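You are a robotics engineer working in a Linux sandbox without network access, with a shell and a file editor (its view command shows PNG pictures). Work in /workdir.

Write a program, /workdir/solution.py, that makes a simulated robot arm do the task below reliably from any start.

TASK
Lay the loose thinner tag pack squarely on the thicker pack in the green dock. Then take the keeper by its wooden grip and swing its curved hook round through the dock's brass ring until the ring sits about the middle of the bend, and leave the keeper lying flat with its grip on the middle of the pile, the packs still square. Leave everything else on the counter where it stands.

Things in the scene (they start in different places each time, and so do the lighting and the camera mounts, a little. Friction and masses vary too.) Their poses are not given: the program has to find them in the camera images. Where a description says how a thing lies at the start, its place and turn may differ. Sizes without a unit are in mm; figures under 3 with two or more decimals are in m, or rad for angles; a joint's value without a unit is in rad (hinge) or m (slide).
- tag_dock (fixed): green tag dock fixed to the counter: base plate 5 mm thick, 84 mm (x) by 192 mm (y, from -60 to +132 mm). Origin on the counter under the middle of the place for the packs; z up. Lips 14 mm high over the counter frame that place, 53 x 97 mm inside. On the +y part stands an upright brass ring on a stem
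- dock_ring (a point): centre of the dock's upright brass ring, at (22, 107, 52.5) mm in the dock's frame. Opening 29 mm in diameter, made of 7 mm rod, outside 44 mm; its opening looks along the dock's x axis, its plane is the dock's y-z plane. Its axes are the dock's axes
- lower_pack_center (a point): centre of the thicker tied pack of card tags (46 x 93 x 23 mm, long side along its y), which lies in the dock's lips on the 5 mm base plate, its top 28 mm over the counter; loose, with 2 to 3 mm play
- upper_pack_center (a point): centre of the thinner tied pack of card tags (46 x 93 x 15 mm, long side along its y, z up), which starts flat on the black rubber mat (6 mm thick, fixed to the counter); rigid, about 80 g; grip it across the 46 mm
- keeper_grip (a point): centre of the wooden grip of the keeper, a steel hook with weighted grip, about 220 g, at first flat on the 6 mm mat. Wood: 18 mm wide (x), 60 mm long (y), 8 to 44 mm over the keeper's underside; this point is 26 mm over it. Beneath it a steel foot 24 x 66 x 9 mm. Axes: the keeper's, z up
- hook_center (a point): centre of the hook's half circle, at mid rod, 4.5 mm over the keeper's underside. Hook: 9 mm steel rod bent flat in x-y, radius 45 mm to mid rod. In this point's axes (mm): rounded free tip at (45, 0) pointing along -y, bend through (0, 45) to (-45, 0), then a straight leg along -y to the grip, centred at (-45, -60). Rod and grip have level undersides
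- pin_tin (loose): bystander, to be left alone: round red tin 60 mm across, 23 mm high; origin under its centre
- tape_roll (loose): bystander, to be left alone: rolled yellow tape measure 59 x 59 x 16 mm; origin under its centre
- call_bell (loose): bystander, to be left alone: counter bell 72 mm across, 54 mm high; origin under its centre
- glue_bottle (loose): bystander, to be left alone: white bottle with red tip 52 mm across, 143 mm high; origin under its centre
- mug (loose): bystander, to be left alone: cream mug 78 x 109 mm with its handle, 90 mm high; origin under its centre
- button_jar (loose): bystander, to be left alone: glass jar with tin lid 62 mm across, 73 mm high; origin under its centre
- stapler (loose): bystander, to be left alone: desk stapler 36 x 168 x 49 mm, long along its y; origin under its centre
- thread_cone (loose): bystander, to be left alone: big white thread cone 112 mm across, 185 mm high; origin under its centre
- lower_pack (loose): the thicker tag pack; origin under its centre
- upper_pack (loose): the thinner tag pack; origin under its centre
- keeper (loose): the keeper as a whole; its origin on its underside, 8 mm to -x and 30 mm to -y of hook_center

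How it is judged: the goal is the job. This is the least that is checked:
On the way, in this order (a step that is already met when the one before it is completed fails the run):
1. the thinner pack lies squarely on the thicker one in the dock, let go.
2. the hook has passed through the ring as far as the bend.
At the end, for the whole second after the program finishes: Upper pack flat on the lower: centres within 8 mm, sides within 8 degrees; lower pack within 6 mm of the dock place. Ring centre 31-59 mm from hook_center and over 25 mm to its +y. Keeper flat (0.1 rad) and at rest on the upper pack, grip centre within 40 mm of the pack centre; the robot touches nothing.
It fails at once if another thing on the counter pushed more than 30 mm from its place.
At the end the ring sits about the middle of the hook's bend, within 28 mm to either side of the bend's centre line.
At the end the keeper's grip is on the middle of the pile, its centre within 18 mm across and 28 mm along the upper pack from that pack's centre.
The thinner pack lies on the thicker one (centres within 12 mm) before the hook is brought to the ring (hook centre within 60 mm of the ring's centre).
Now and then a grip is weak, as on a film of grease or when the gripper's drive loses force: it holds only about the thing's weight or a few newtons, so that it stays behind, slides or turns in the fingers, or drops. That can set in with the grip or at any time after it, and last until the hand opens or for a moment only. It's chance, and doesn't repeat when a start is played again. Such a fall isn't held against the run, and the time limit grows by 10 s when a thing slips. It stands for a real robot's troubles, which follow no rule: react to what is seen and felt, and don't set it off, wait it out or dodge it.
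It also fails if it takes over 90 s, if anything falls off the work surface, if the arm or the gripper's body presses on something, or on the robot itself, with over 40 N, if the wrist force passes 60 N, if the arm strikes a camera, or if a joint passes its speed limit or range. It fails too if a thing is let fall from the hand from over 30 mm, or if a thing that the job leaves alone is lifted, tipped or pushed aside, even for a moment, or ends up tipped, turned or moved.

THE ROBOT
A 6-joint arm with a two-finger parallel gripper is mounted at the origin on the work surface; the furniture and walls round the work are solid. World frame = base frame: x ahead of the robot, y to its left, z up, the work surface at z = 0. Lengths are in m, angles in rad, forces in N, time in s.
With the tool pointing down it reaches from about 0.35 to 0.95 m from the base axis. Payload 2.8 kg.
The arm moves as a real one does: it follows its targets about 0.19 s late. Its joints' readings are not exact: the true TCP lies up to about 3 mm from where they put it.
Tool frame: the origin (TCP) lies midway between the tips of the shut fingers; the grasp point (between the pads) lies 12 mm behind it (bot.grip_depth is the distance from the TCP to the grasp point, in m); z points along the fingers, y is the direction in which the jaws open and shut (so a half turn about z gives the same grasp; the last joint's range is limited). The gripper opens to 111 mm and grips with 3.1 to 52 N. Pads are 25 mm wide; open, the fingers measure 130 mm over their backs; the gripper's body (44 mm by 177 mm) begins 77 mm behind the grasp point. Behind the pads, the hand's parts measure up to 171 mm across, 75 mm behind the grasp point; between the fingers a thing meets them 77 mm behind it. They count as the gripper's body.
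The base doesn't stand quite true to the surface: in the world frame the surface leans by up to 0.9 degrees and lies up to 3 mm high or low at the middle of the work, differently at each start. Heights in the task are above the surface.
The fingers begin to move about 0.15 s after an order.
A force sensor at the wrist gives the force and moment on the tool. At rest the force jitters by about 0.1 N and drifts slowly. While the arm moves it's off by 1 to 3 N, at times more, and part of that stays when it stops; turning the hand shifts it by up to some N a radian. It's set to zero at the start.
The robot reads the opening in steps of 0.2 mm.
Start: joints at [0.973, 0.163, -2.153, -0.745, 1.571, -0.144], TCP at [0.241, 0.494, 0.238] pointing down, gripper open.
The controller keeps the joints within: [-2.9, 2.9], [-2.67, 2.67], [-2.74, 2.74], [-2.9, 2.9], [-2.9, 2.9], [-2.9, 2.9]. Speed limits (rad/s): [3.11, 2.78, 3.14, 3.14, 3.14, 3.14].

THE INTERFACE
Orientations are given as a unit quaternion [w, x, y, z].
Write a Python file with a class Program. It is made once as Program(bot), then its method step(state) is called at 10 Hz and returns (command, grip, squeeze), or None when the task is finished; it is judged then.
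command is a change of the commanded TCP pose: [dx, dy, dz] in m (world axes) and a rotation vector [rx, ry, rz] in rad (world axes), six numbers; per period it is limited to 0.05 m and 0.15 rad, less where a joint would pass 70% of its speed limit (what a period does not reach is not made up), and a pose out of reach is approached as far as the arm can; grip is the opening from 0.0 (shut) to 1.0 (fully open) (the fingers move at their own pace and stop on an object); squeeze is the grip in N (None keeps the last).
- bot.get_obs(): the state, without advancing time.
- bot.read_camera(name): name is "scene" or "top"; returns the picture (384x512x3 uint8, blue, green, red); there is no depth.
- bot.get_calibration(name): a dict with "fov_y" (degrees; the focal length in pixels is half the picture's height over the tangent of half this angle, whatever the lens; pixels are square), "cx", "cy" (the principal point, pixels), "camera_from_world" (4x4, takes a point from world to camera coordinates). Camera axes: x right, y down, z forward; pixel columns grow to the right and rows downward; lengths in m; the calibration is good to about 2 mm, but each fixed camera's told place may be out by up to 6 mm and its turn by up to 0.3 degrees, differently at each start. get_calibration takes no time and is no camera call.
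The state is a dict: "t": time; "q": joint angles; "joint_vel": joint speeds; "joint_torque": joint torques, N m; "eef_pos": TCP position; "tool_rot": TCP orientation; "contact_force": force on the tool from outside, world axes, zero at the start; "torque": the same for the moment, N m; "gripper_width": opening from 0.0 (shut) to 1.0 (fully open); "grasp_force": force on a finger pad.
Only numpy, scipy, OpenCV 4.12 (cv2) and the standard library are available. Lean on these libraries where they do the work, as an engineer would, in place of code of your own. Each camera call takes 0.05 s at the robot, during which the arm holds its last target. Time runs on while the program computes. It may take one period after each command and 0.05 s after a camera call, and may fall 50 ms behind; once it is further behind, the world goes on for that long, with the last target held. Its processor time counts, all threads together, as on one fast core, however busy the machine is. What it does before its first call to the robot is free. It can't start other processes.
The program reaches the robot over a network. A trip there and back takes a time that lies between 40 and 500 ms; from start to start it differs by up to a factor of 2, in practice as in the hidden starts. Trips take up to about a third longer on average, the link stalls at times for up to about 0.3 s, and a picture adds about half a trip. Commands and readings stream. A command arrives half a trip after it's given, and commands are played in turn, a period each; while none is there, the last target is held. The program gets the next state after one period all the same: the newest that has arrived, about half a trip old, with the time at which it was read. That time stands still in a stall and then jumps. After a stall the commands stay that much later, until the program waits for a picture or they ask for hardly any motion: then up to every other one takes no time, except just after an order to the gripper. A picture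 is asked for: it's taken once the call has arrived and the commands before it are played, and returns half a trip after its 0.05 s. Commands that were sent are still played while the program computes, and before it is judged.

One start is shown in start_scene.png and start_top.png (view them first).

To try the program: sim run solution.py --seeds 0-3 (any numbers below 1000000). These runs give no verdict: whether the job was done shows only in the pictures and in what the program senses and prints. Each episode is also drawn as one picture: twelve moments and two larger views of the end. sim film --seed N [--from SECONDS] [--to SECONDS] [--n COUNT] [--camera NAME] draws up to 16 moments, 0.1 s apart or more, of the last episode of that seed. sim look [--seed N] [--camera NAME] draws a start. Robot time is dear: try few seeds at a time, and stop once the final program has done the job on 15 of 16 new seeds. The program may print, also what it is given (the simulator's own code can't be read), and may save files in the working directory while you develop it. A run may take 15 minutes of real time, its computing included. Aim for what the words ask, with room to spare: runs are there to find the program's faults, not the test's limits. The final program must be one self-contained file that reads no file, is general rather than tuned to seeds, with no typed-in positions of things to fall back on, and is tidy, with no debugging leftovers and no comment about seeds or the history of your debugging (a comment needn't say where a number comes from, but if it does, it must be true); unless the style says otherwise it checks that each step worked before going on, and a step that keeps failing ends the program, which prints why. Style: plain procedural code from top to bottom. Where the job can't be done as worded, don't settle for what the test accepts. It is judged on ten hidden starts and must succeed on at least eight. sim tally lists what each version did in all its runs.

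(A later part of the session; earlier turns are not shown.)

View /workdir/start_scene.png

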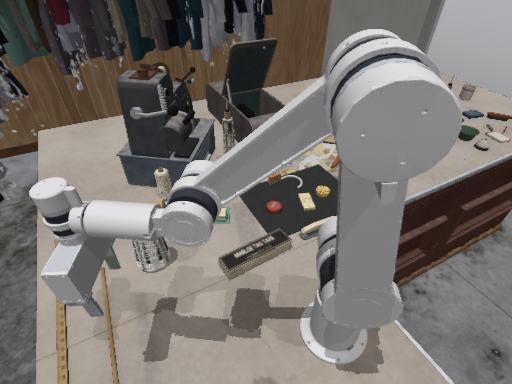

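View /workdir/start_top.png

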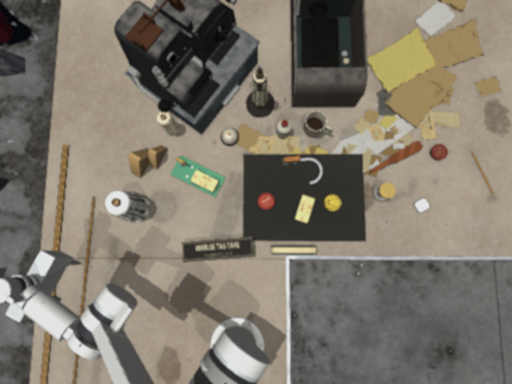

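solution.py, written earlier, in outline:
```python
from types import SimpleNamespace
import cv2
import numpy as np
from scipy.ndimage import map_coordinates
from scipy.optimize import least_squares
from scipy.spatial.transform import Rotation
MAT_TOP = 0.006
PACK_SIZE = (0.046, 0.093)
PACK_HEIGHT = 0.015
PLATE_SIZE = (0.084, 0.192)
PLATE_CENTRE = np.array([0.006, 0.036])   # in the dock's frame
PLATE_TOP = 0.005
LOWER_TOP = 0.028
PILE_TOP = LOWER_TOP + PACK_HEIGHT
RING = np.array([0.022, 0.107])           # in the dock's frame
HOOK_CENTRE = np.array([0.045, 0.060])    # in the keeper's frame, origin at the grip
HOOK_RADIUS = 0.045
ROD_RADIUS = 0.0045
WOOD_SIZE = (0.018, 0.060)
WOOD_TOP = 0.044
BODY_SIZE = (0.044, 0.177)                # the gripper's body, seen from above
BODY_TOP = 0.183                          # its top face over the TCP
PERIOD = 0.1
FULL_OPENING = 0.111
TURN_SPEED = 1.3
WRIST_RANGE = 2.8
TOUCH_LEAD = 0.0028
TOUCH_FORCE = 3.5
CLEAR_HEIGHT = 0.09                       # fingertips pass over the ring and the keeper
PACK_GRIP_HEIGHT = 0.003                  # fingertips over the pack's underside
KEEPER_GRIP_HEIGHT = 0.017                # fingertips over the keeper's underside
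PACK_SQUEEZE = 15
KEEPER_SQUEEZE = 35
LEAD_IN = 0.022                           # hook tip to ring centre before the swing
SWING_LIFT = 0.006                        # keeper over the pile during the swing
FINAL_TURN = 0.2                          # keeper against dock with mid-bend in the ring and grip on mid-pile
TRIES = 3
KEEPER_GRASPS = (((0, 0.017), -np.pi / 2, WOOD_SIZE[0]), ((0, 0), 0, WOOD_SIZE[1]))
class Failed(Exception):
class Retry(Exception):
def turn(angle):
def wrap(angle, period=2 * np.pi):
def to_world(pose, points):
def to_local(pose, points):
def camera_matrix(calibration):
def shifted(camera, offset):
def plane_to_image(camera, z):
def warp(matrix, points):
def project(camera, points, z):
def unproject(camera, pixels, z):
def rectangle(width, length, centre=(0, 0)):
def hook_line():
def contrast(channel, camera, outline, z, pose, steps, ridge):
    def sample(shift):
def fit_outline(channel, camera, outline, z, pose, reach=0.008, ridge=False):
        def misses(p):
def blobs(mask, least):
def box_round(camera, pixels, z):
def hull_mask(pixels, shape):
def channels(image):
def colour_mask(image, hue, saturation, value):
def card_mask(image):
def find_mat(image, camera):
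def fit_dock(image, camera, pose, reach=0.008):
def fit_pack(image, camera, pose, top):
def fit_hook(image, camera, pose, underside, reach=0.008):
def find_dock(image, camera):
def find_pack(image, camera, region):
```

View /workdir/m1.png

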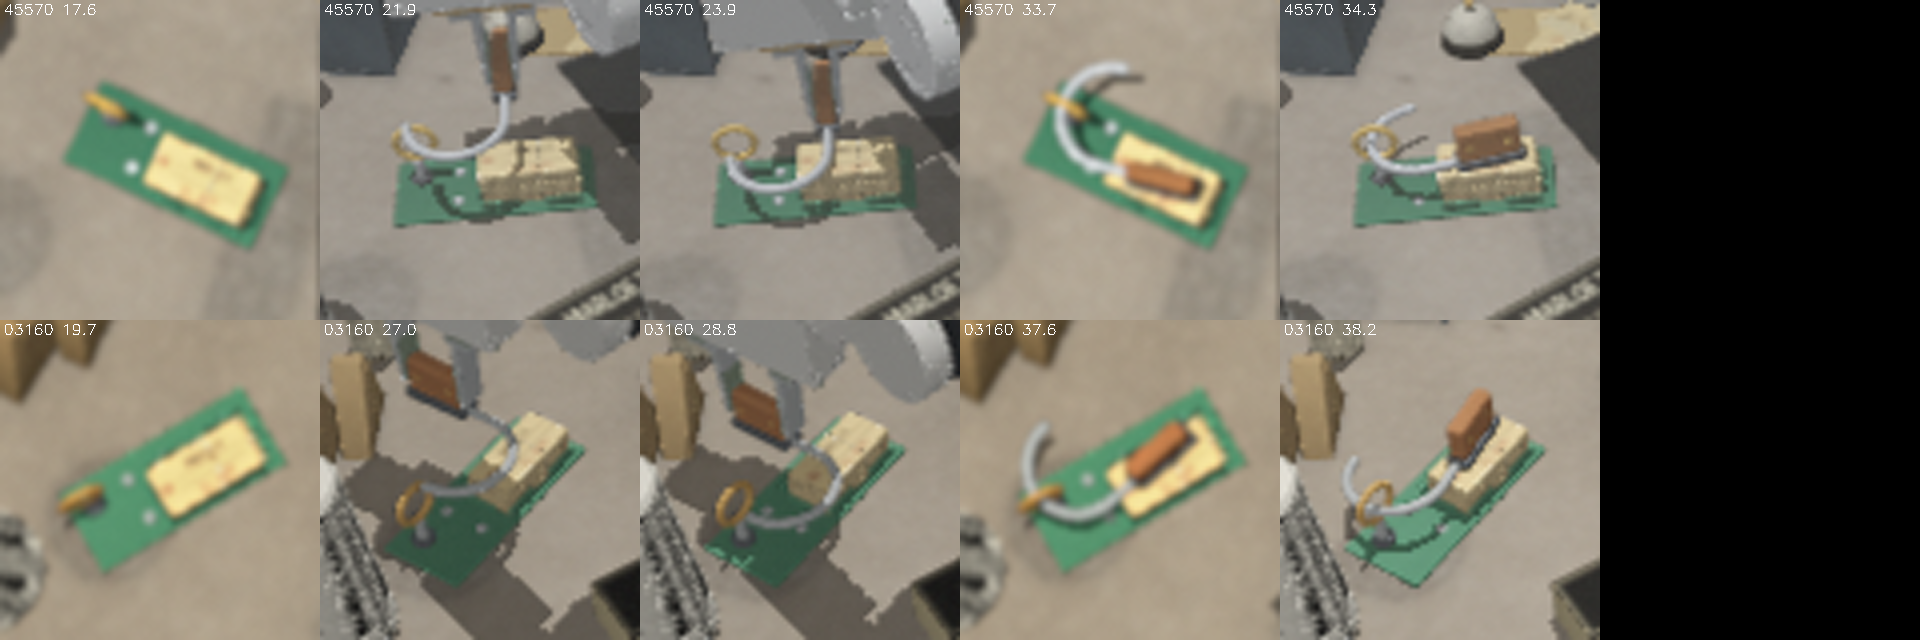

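```bash
cd /workdir; cat > kin.py <<'E'
import pickle,numpy as np,cv2
from scipy.optimize import least_squares
np.set_printoptions(precision=4,suppress=True,linewidth=200)
L=[pickle.load(open(f'd/r{t}.pkl','rb'))[0] for t in ('45570','03160')]
q=np.array([l['q'] for x in L for l in x]); p=np.array([l['eef_pos'] for x in L for l in x])
rho=p[:,0]*np.cos(q[:,0])+p[:,1]*np.sin(q[:,0]); a=q[:,1]; b=q[:,1]-q[:,2]
A=np.c_[np.sin(a),np.cos(a),np.sin(b),np.cos(b),np.ones(len(a))]
for y in (rho,p[:,2]):
    c=np.linalg.lstsq(A,y,rcond=None)[0]; print(c,np.std(A@c-y))
print(np.mean(p[:,1]*np.cos(q[:,0])-p[:,0]*np.sin(q[:,0])))
cr=np.linalg.lstsq(A,rho,rcond=None)[0]; cz=np.linalg.lstsq(A,p[:,2],rcond=None)[0]
def ik(P,yaw,q0):
    r=np.hypot(*P[:2]); q1=np.arctan2(P[1],P[0])-np.arcsin(.079/r); ro=np.sqrt(r*r-.079**2)
    f=lambda x:(lambda v:[v@cr-ro,v@cz-P[2]])(np.array([np.sin(x[0]),np.cos(x[0]),np.sin(x[0]-x[1]),np.cos(x[0]-x[1]),1]))
    x=least_squares(f,q0[1:3]).x
    return [q1,x[0],x[1],x[1]-x[0]+np.pi/2,np.pi/2,q1-yaw]
import matplotlib; matplotlib.use('Agg'); import matplotlib.pyplot as plt
fig,ax=plt.subplots(5,2,figsize=(19,12))
for k,x in enumerate(L):
    t=np.array([l['t'] for l in x]); Q=np.array([l['q'] for l in x]); C=np.array([ik(l['cmd'],l['yaw'],l['q']) for l in x])
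    best=min(np.arange(.2,.7,.01),key=lambda d:np.abs(np.interp(t-d,t,C[:,5])-Q[:,5]).mean()); print(best)
    for i,j in enumerate((0,1,2,3,5)):
        c=np.interp(t-best,t,C[:,j]); ax[i,k].plot(t,(Q[:,j]-c)*1e3); ax[i,k].plot(t,np.clip(np.gradient(c,t)*50,-10,10)); ax[i,k].set_ylim(-15,15); ax[i,k].grid()
plt.tight_layout(); plt.savefig('m1.png')
E
python3 kin.py
```

```text
[ 0.4134 -0.0062  0.3497  0.0018  0.2274] 0.0011268886788099685
[-0.0026  0.4103 -0.0008  0.3523  0.0732] 0.001059815996627987
0.07913544537792928
Traceback (most recent call last):
  File "/workdir/kin.py", line 17, in <module>
    import matplotlib; matplotlib.use('Agg'); import matplotlib.pyplot as plt
    ^^^^^^^^^^^^^^^^^
ModuleNotFoundError: No module named 'matplotlib'
```

```bash
cd /workdir; cat > kin.py <<'E'
import pickle,sys,numpy as np,cv2
np.set_printoptions(precision=4,suppress=True,linewidth=200)
L=[pickle.load(open(f'd/r{t}.pkl','rb'))[0] for t in sys.argv[1:]]
q=np.array([l['q'] for x in L for l in x]); p=np.array([l['eef_pos'] for x in L for l in x])
rho=p[:,0]*np.cos(q[:,0])+p[:,1]*np.sin(q[:,0]); a=q[:,1]; b=q[:,1]-q[:,2]; c=b+q[:,3]-np.pi/2
A=np.c_[np.sin(a),np.cos(a),np.sin(b),np.cos(b),np.ones(len(a)),c]
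cs=[np.linalg.lstsq(A,y,rcond=None)[0] for y in (rho,p[:,2])]
for k,y in zip(cs,(rho,p[:,2])): print(k,np.std(A@k-y))
from scipy.optimize import least_squares
def ik(P,yaw,q0):
    r=np.hypot(*P[:2]); q1=np.arctan2(P[1],P[0])-np.arcsin(.079/r); ro=np.sqrt(r*r-.079**2)
    f=lambda x:(lambda v:[v@cs[0]-ro,v@cs[1]-P[2]])(np.array([np.sin(x[0]),np.cos(x[0]),np.sin(x[0]-x[1]),np.cos(x[0]-x[1]),1,0]))
    x=least_squares(f,q0[1:3]).x
    return [q1,x[0],x[1],x[1]-x[0]+np.pi/2,np.pi/2,q1-yaw]
out=[]
for k,x in enumerate(L):
    t=np.array([l['t'] for l in x]); Q=np.array([l['q'] for l in x]); C=np.array([ik(l['cmd'],l['yaw'],l['q']) for l in x])
    best=min(np.arange(.2,.9,.01),key=lambda d:np.abs(np.interp(t-d,t,C[:,5])-Q[:,5]).mean()); print(best)
    for j in (0,1,2,3,5):
        im=np.full((150,1900,3),255,'u1'); c=np.interp(t-best,t,C[:,j])
        for g in (25,75,125): im[g]=200
        im[:,::225]=200
        for y,col in (((Q[:,j]-c)*1e3,(0,0,255)),(np.gradient(c,t+np.arange(len(t))*1e-6)*50,(255,0,0))):
            cv2.polylines(im,[np.c_[t*45,75-5*np.clip(y,-14,14)].astype('i4')],False,col,1,cv2.LINE_AA)
        im[0]=0; out.append(im)
cv2.imwrite('m1.png',np.vstack(out))
E
python3 kin.py 45570 03160
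```

View /workdir/m1.png

```text
[ 0.4161 -0.      0.3506  0.      0.2192 -0.2324] 3.565590340496685e-06
[ 0.      0.4162  0.      0.3506  0.0655 -0.2186] 3.7811692267041112e-06
0.3900000000000002
0.4100000000000002
```

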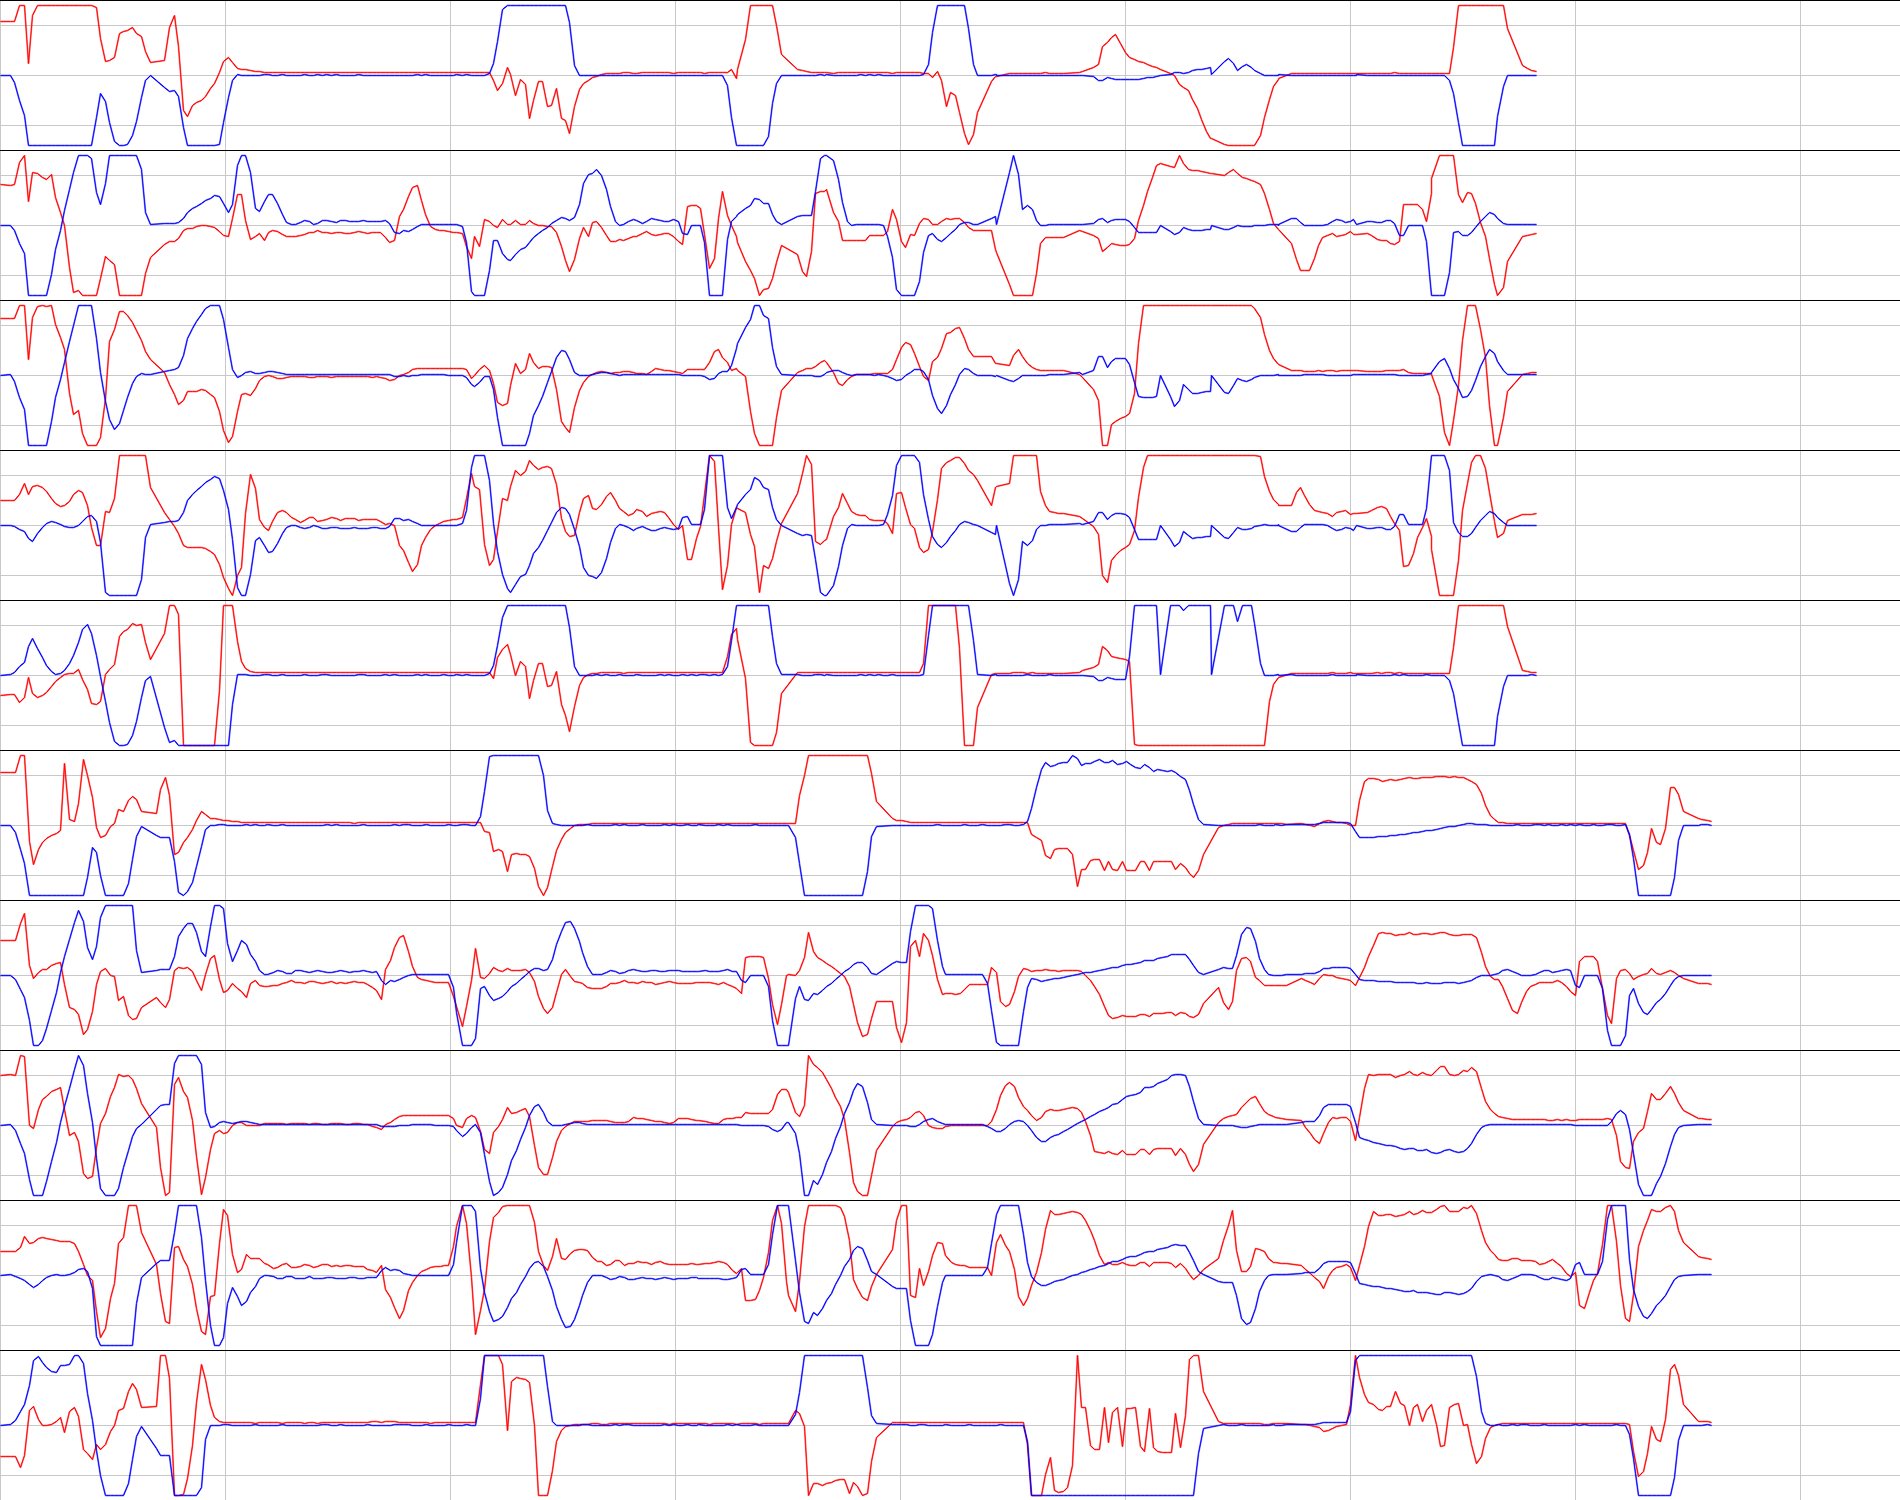

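```bash
cd /workdir; for s in $(seq 20 49); do sim look --seed $s --camera top; done | tail -1; cat > t5.py <<'E'
import pickle,glob
from solution import *
np.set_printoptions(precision=1,suppress=True,linewidth=200)
fs=sorted(glob.glob('pics/look_*.png'),key=lambda f:int(f[10:-4]))[12:]
print(len(fs))
cv2.imwrite('m2.png',np.vstack([np.hstack([cv2.imread(f)[100:270,90:410] for f in fs[i:i+6]]) for i in range(0,30,6)]))
T=[]
for tag in ('45570','03160'):
    log,pics,ct,cs=pickle.load(open(f'd/r{tag}.pkl','rb')); P=camera_matrix(cs)
    dock,_=find_dock(pics[0][1],camera_matrix(ct))
    im=pics[4][1]; u=project(P,to_world(dock,(0,.06)),.04).round().astype(int)-35
    c=im[u[1]:u[1]+70,u[0]:u[0]+70]; b,g,r=channels(c); s=b+g+r+30
    g3=lambda a:np.dstack([np.clip(a,0,255).astype('u1')]*3)
    T.append(cv2.resize(np.hstack([c,g3(128+1500*(b-g)/s),g3(128+1000*(np.minimum(b-g,b-r))/s),g3(600*(r-b)/s)]),None,fx=6,fy=6,interpolation=0))
cv2.imwrite('m1.png',np.vstack(T))
E
python3 t5.py
```

View /workdir/m1.png

View /workdir/m2.png

```text
picture: /workdir/pics/look_42.png
30
```

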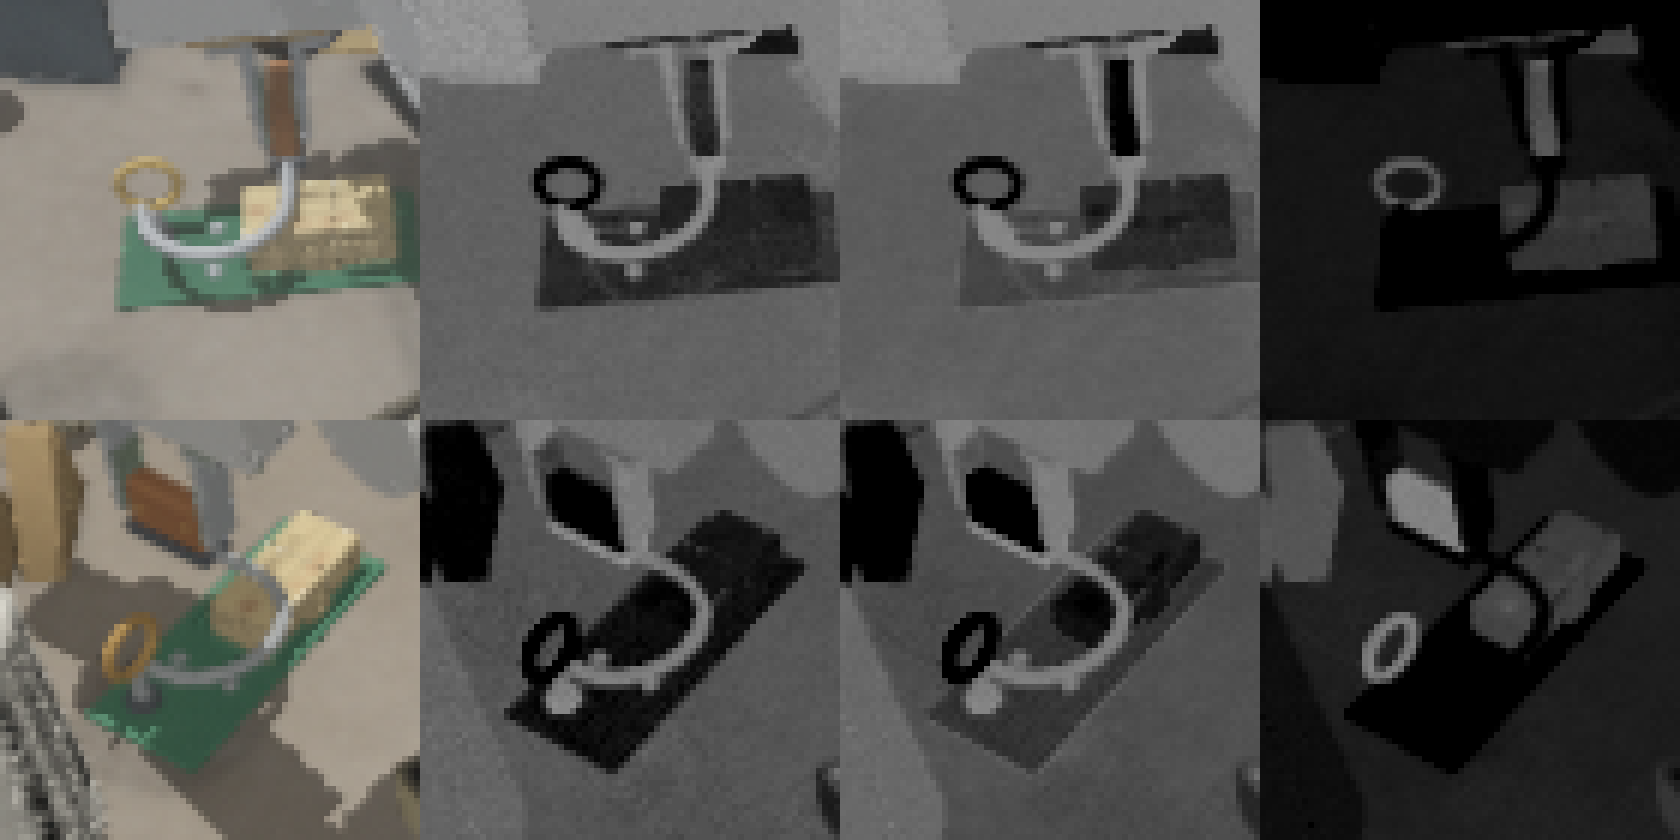

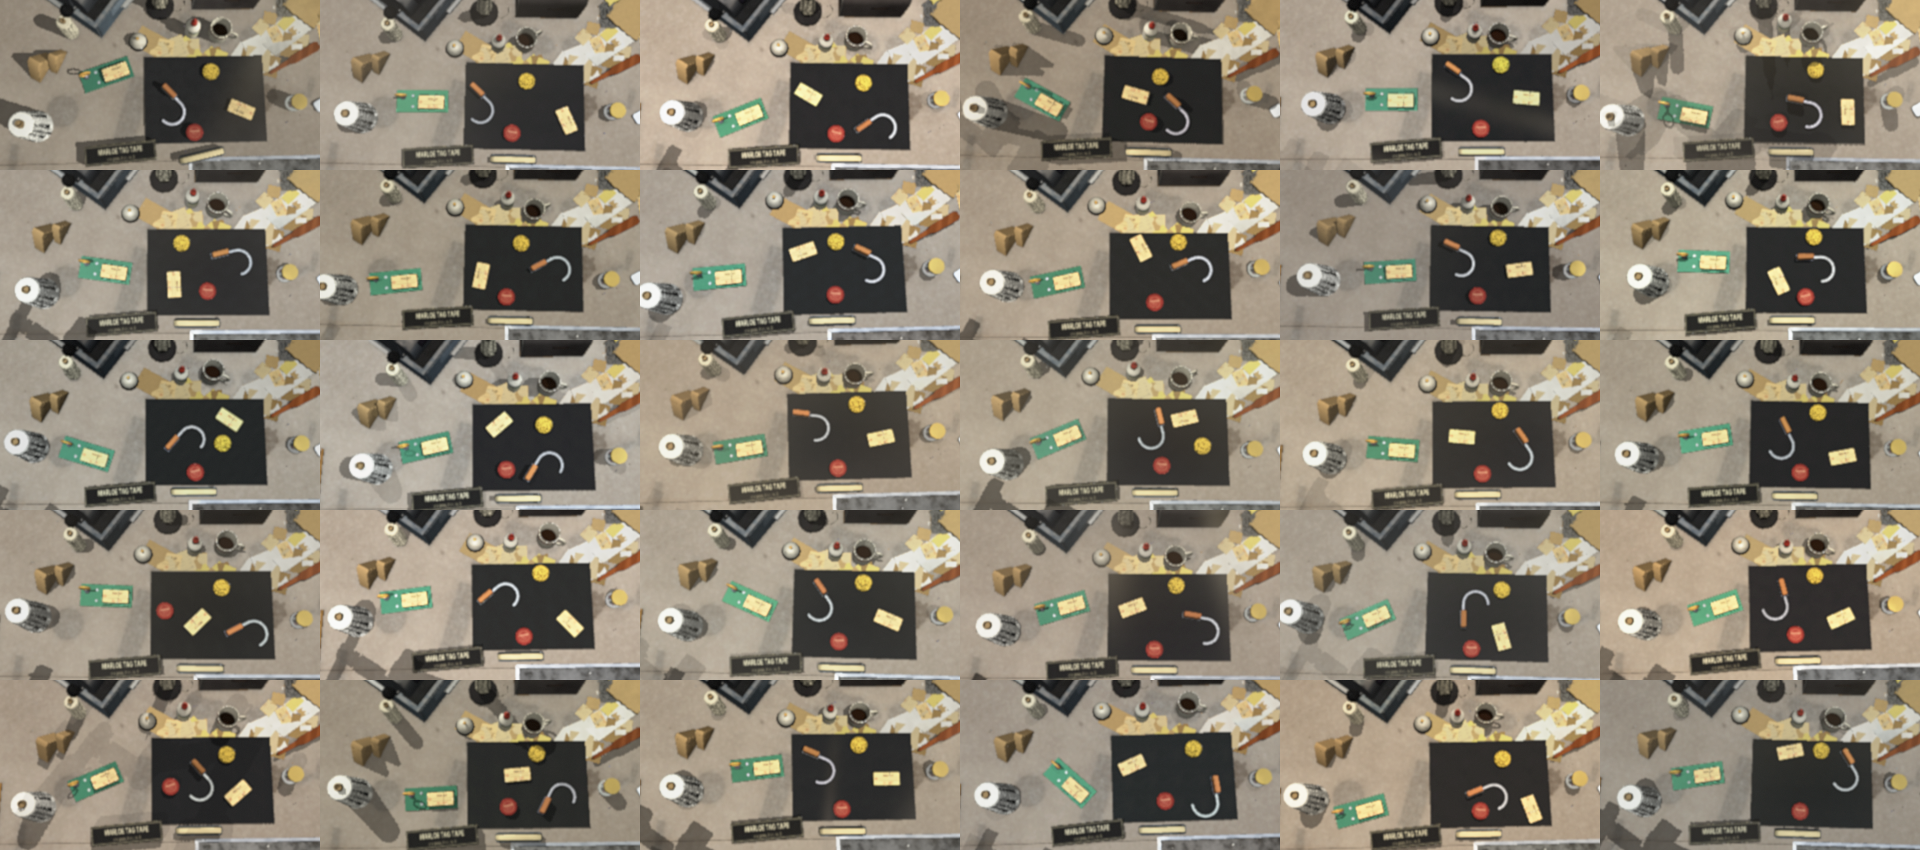

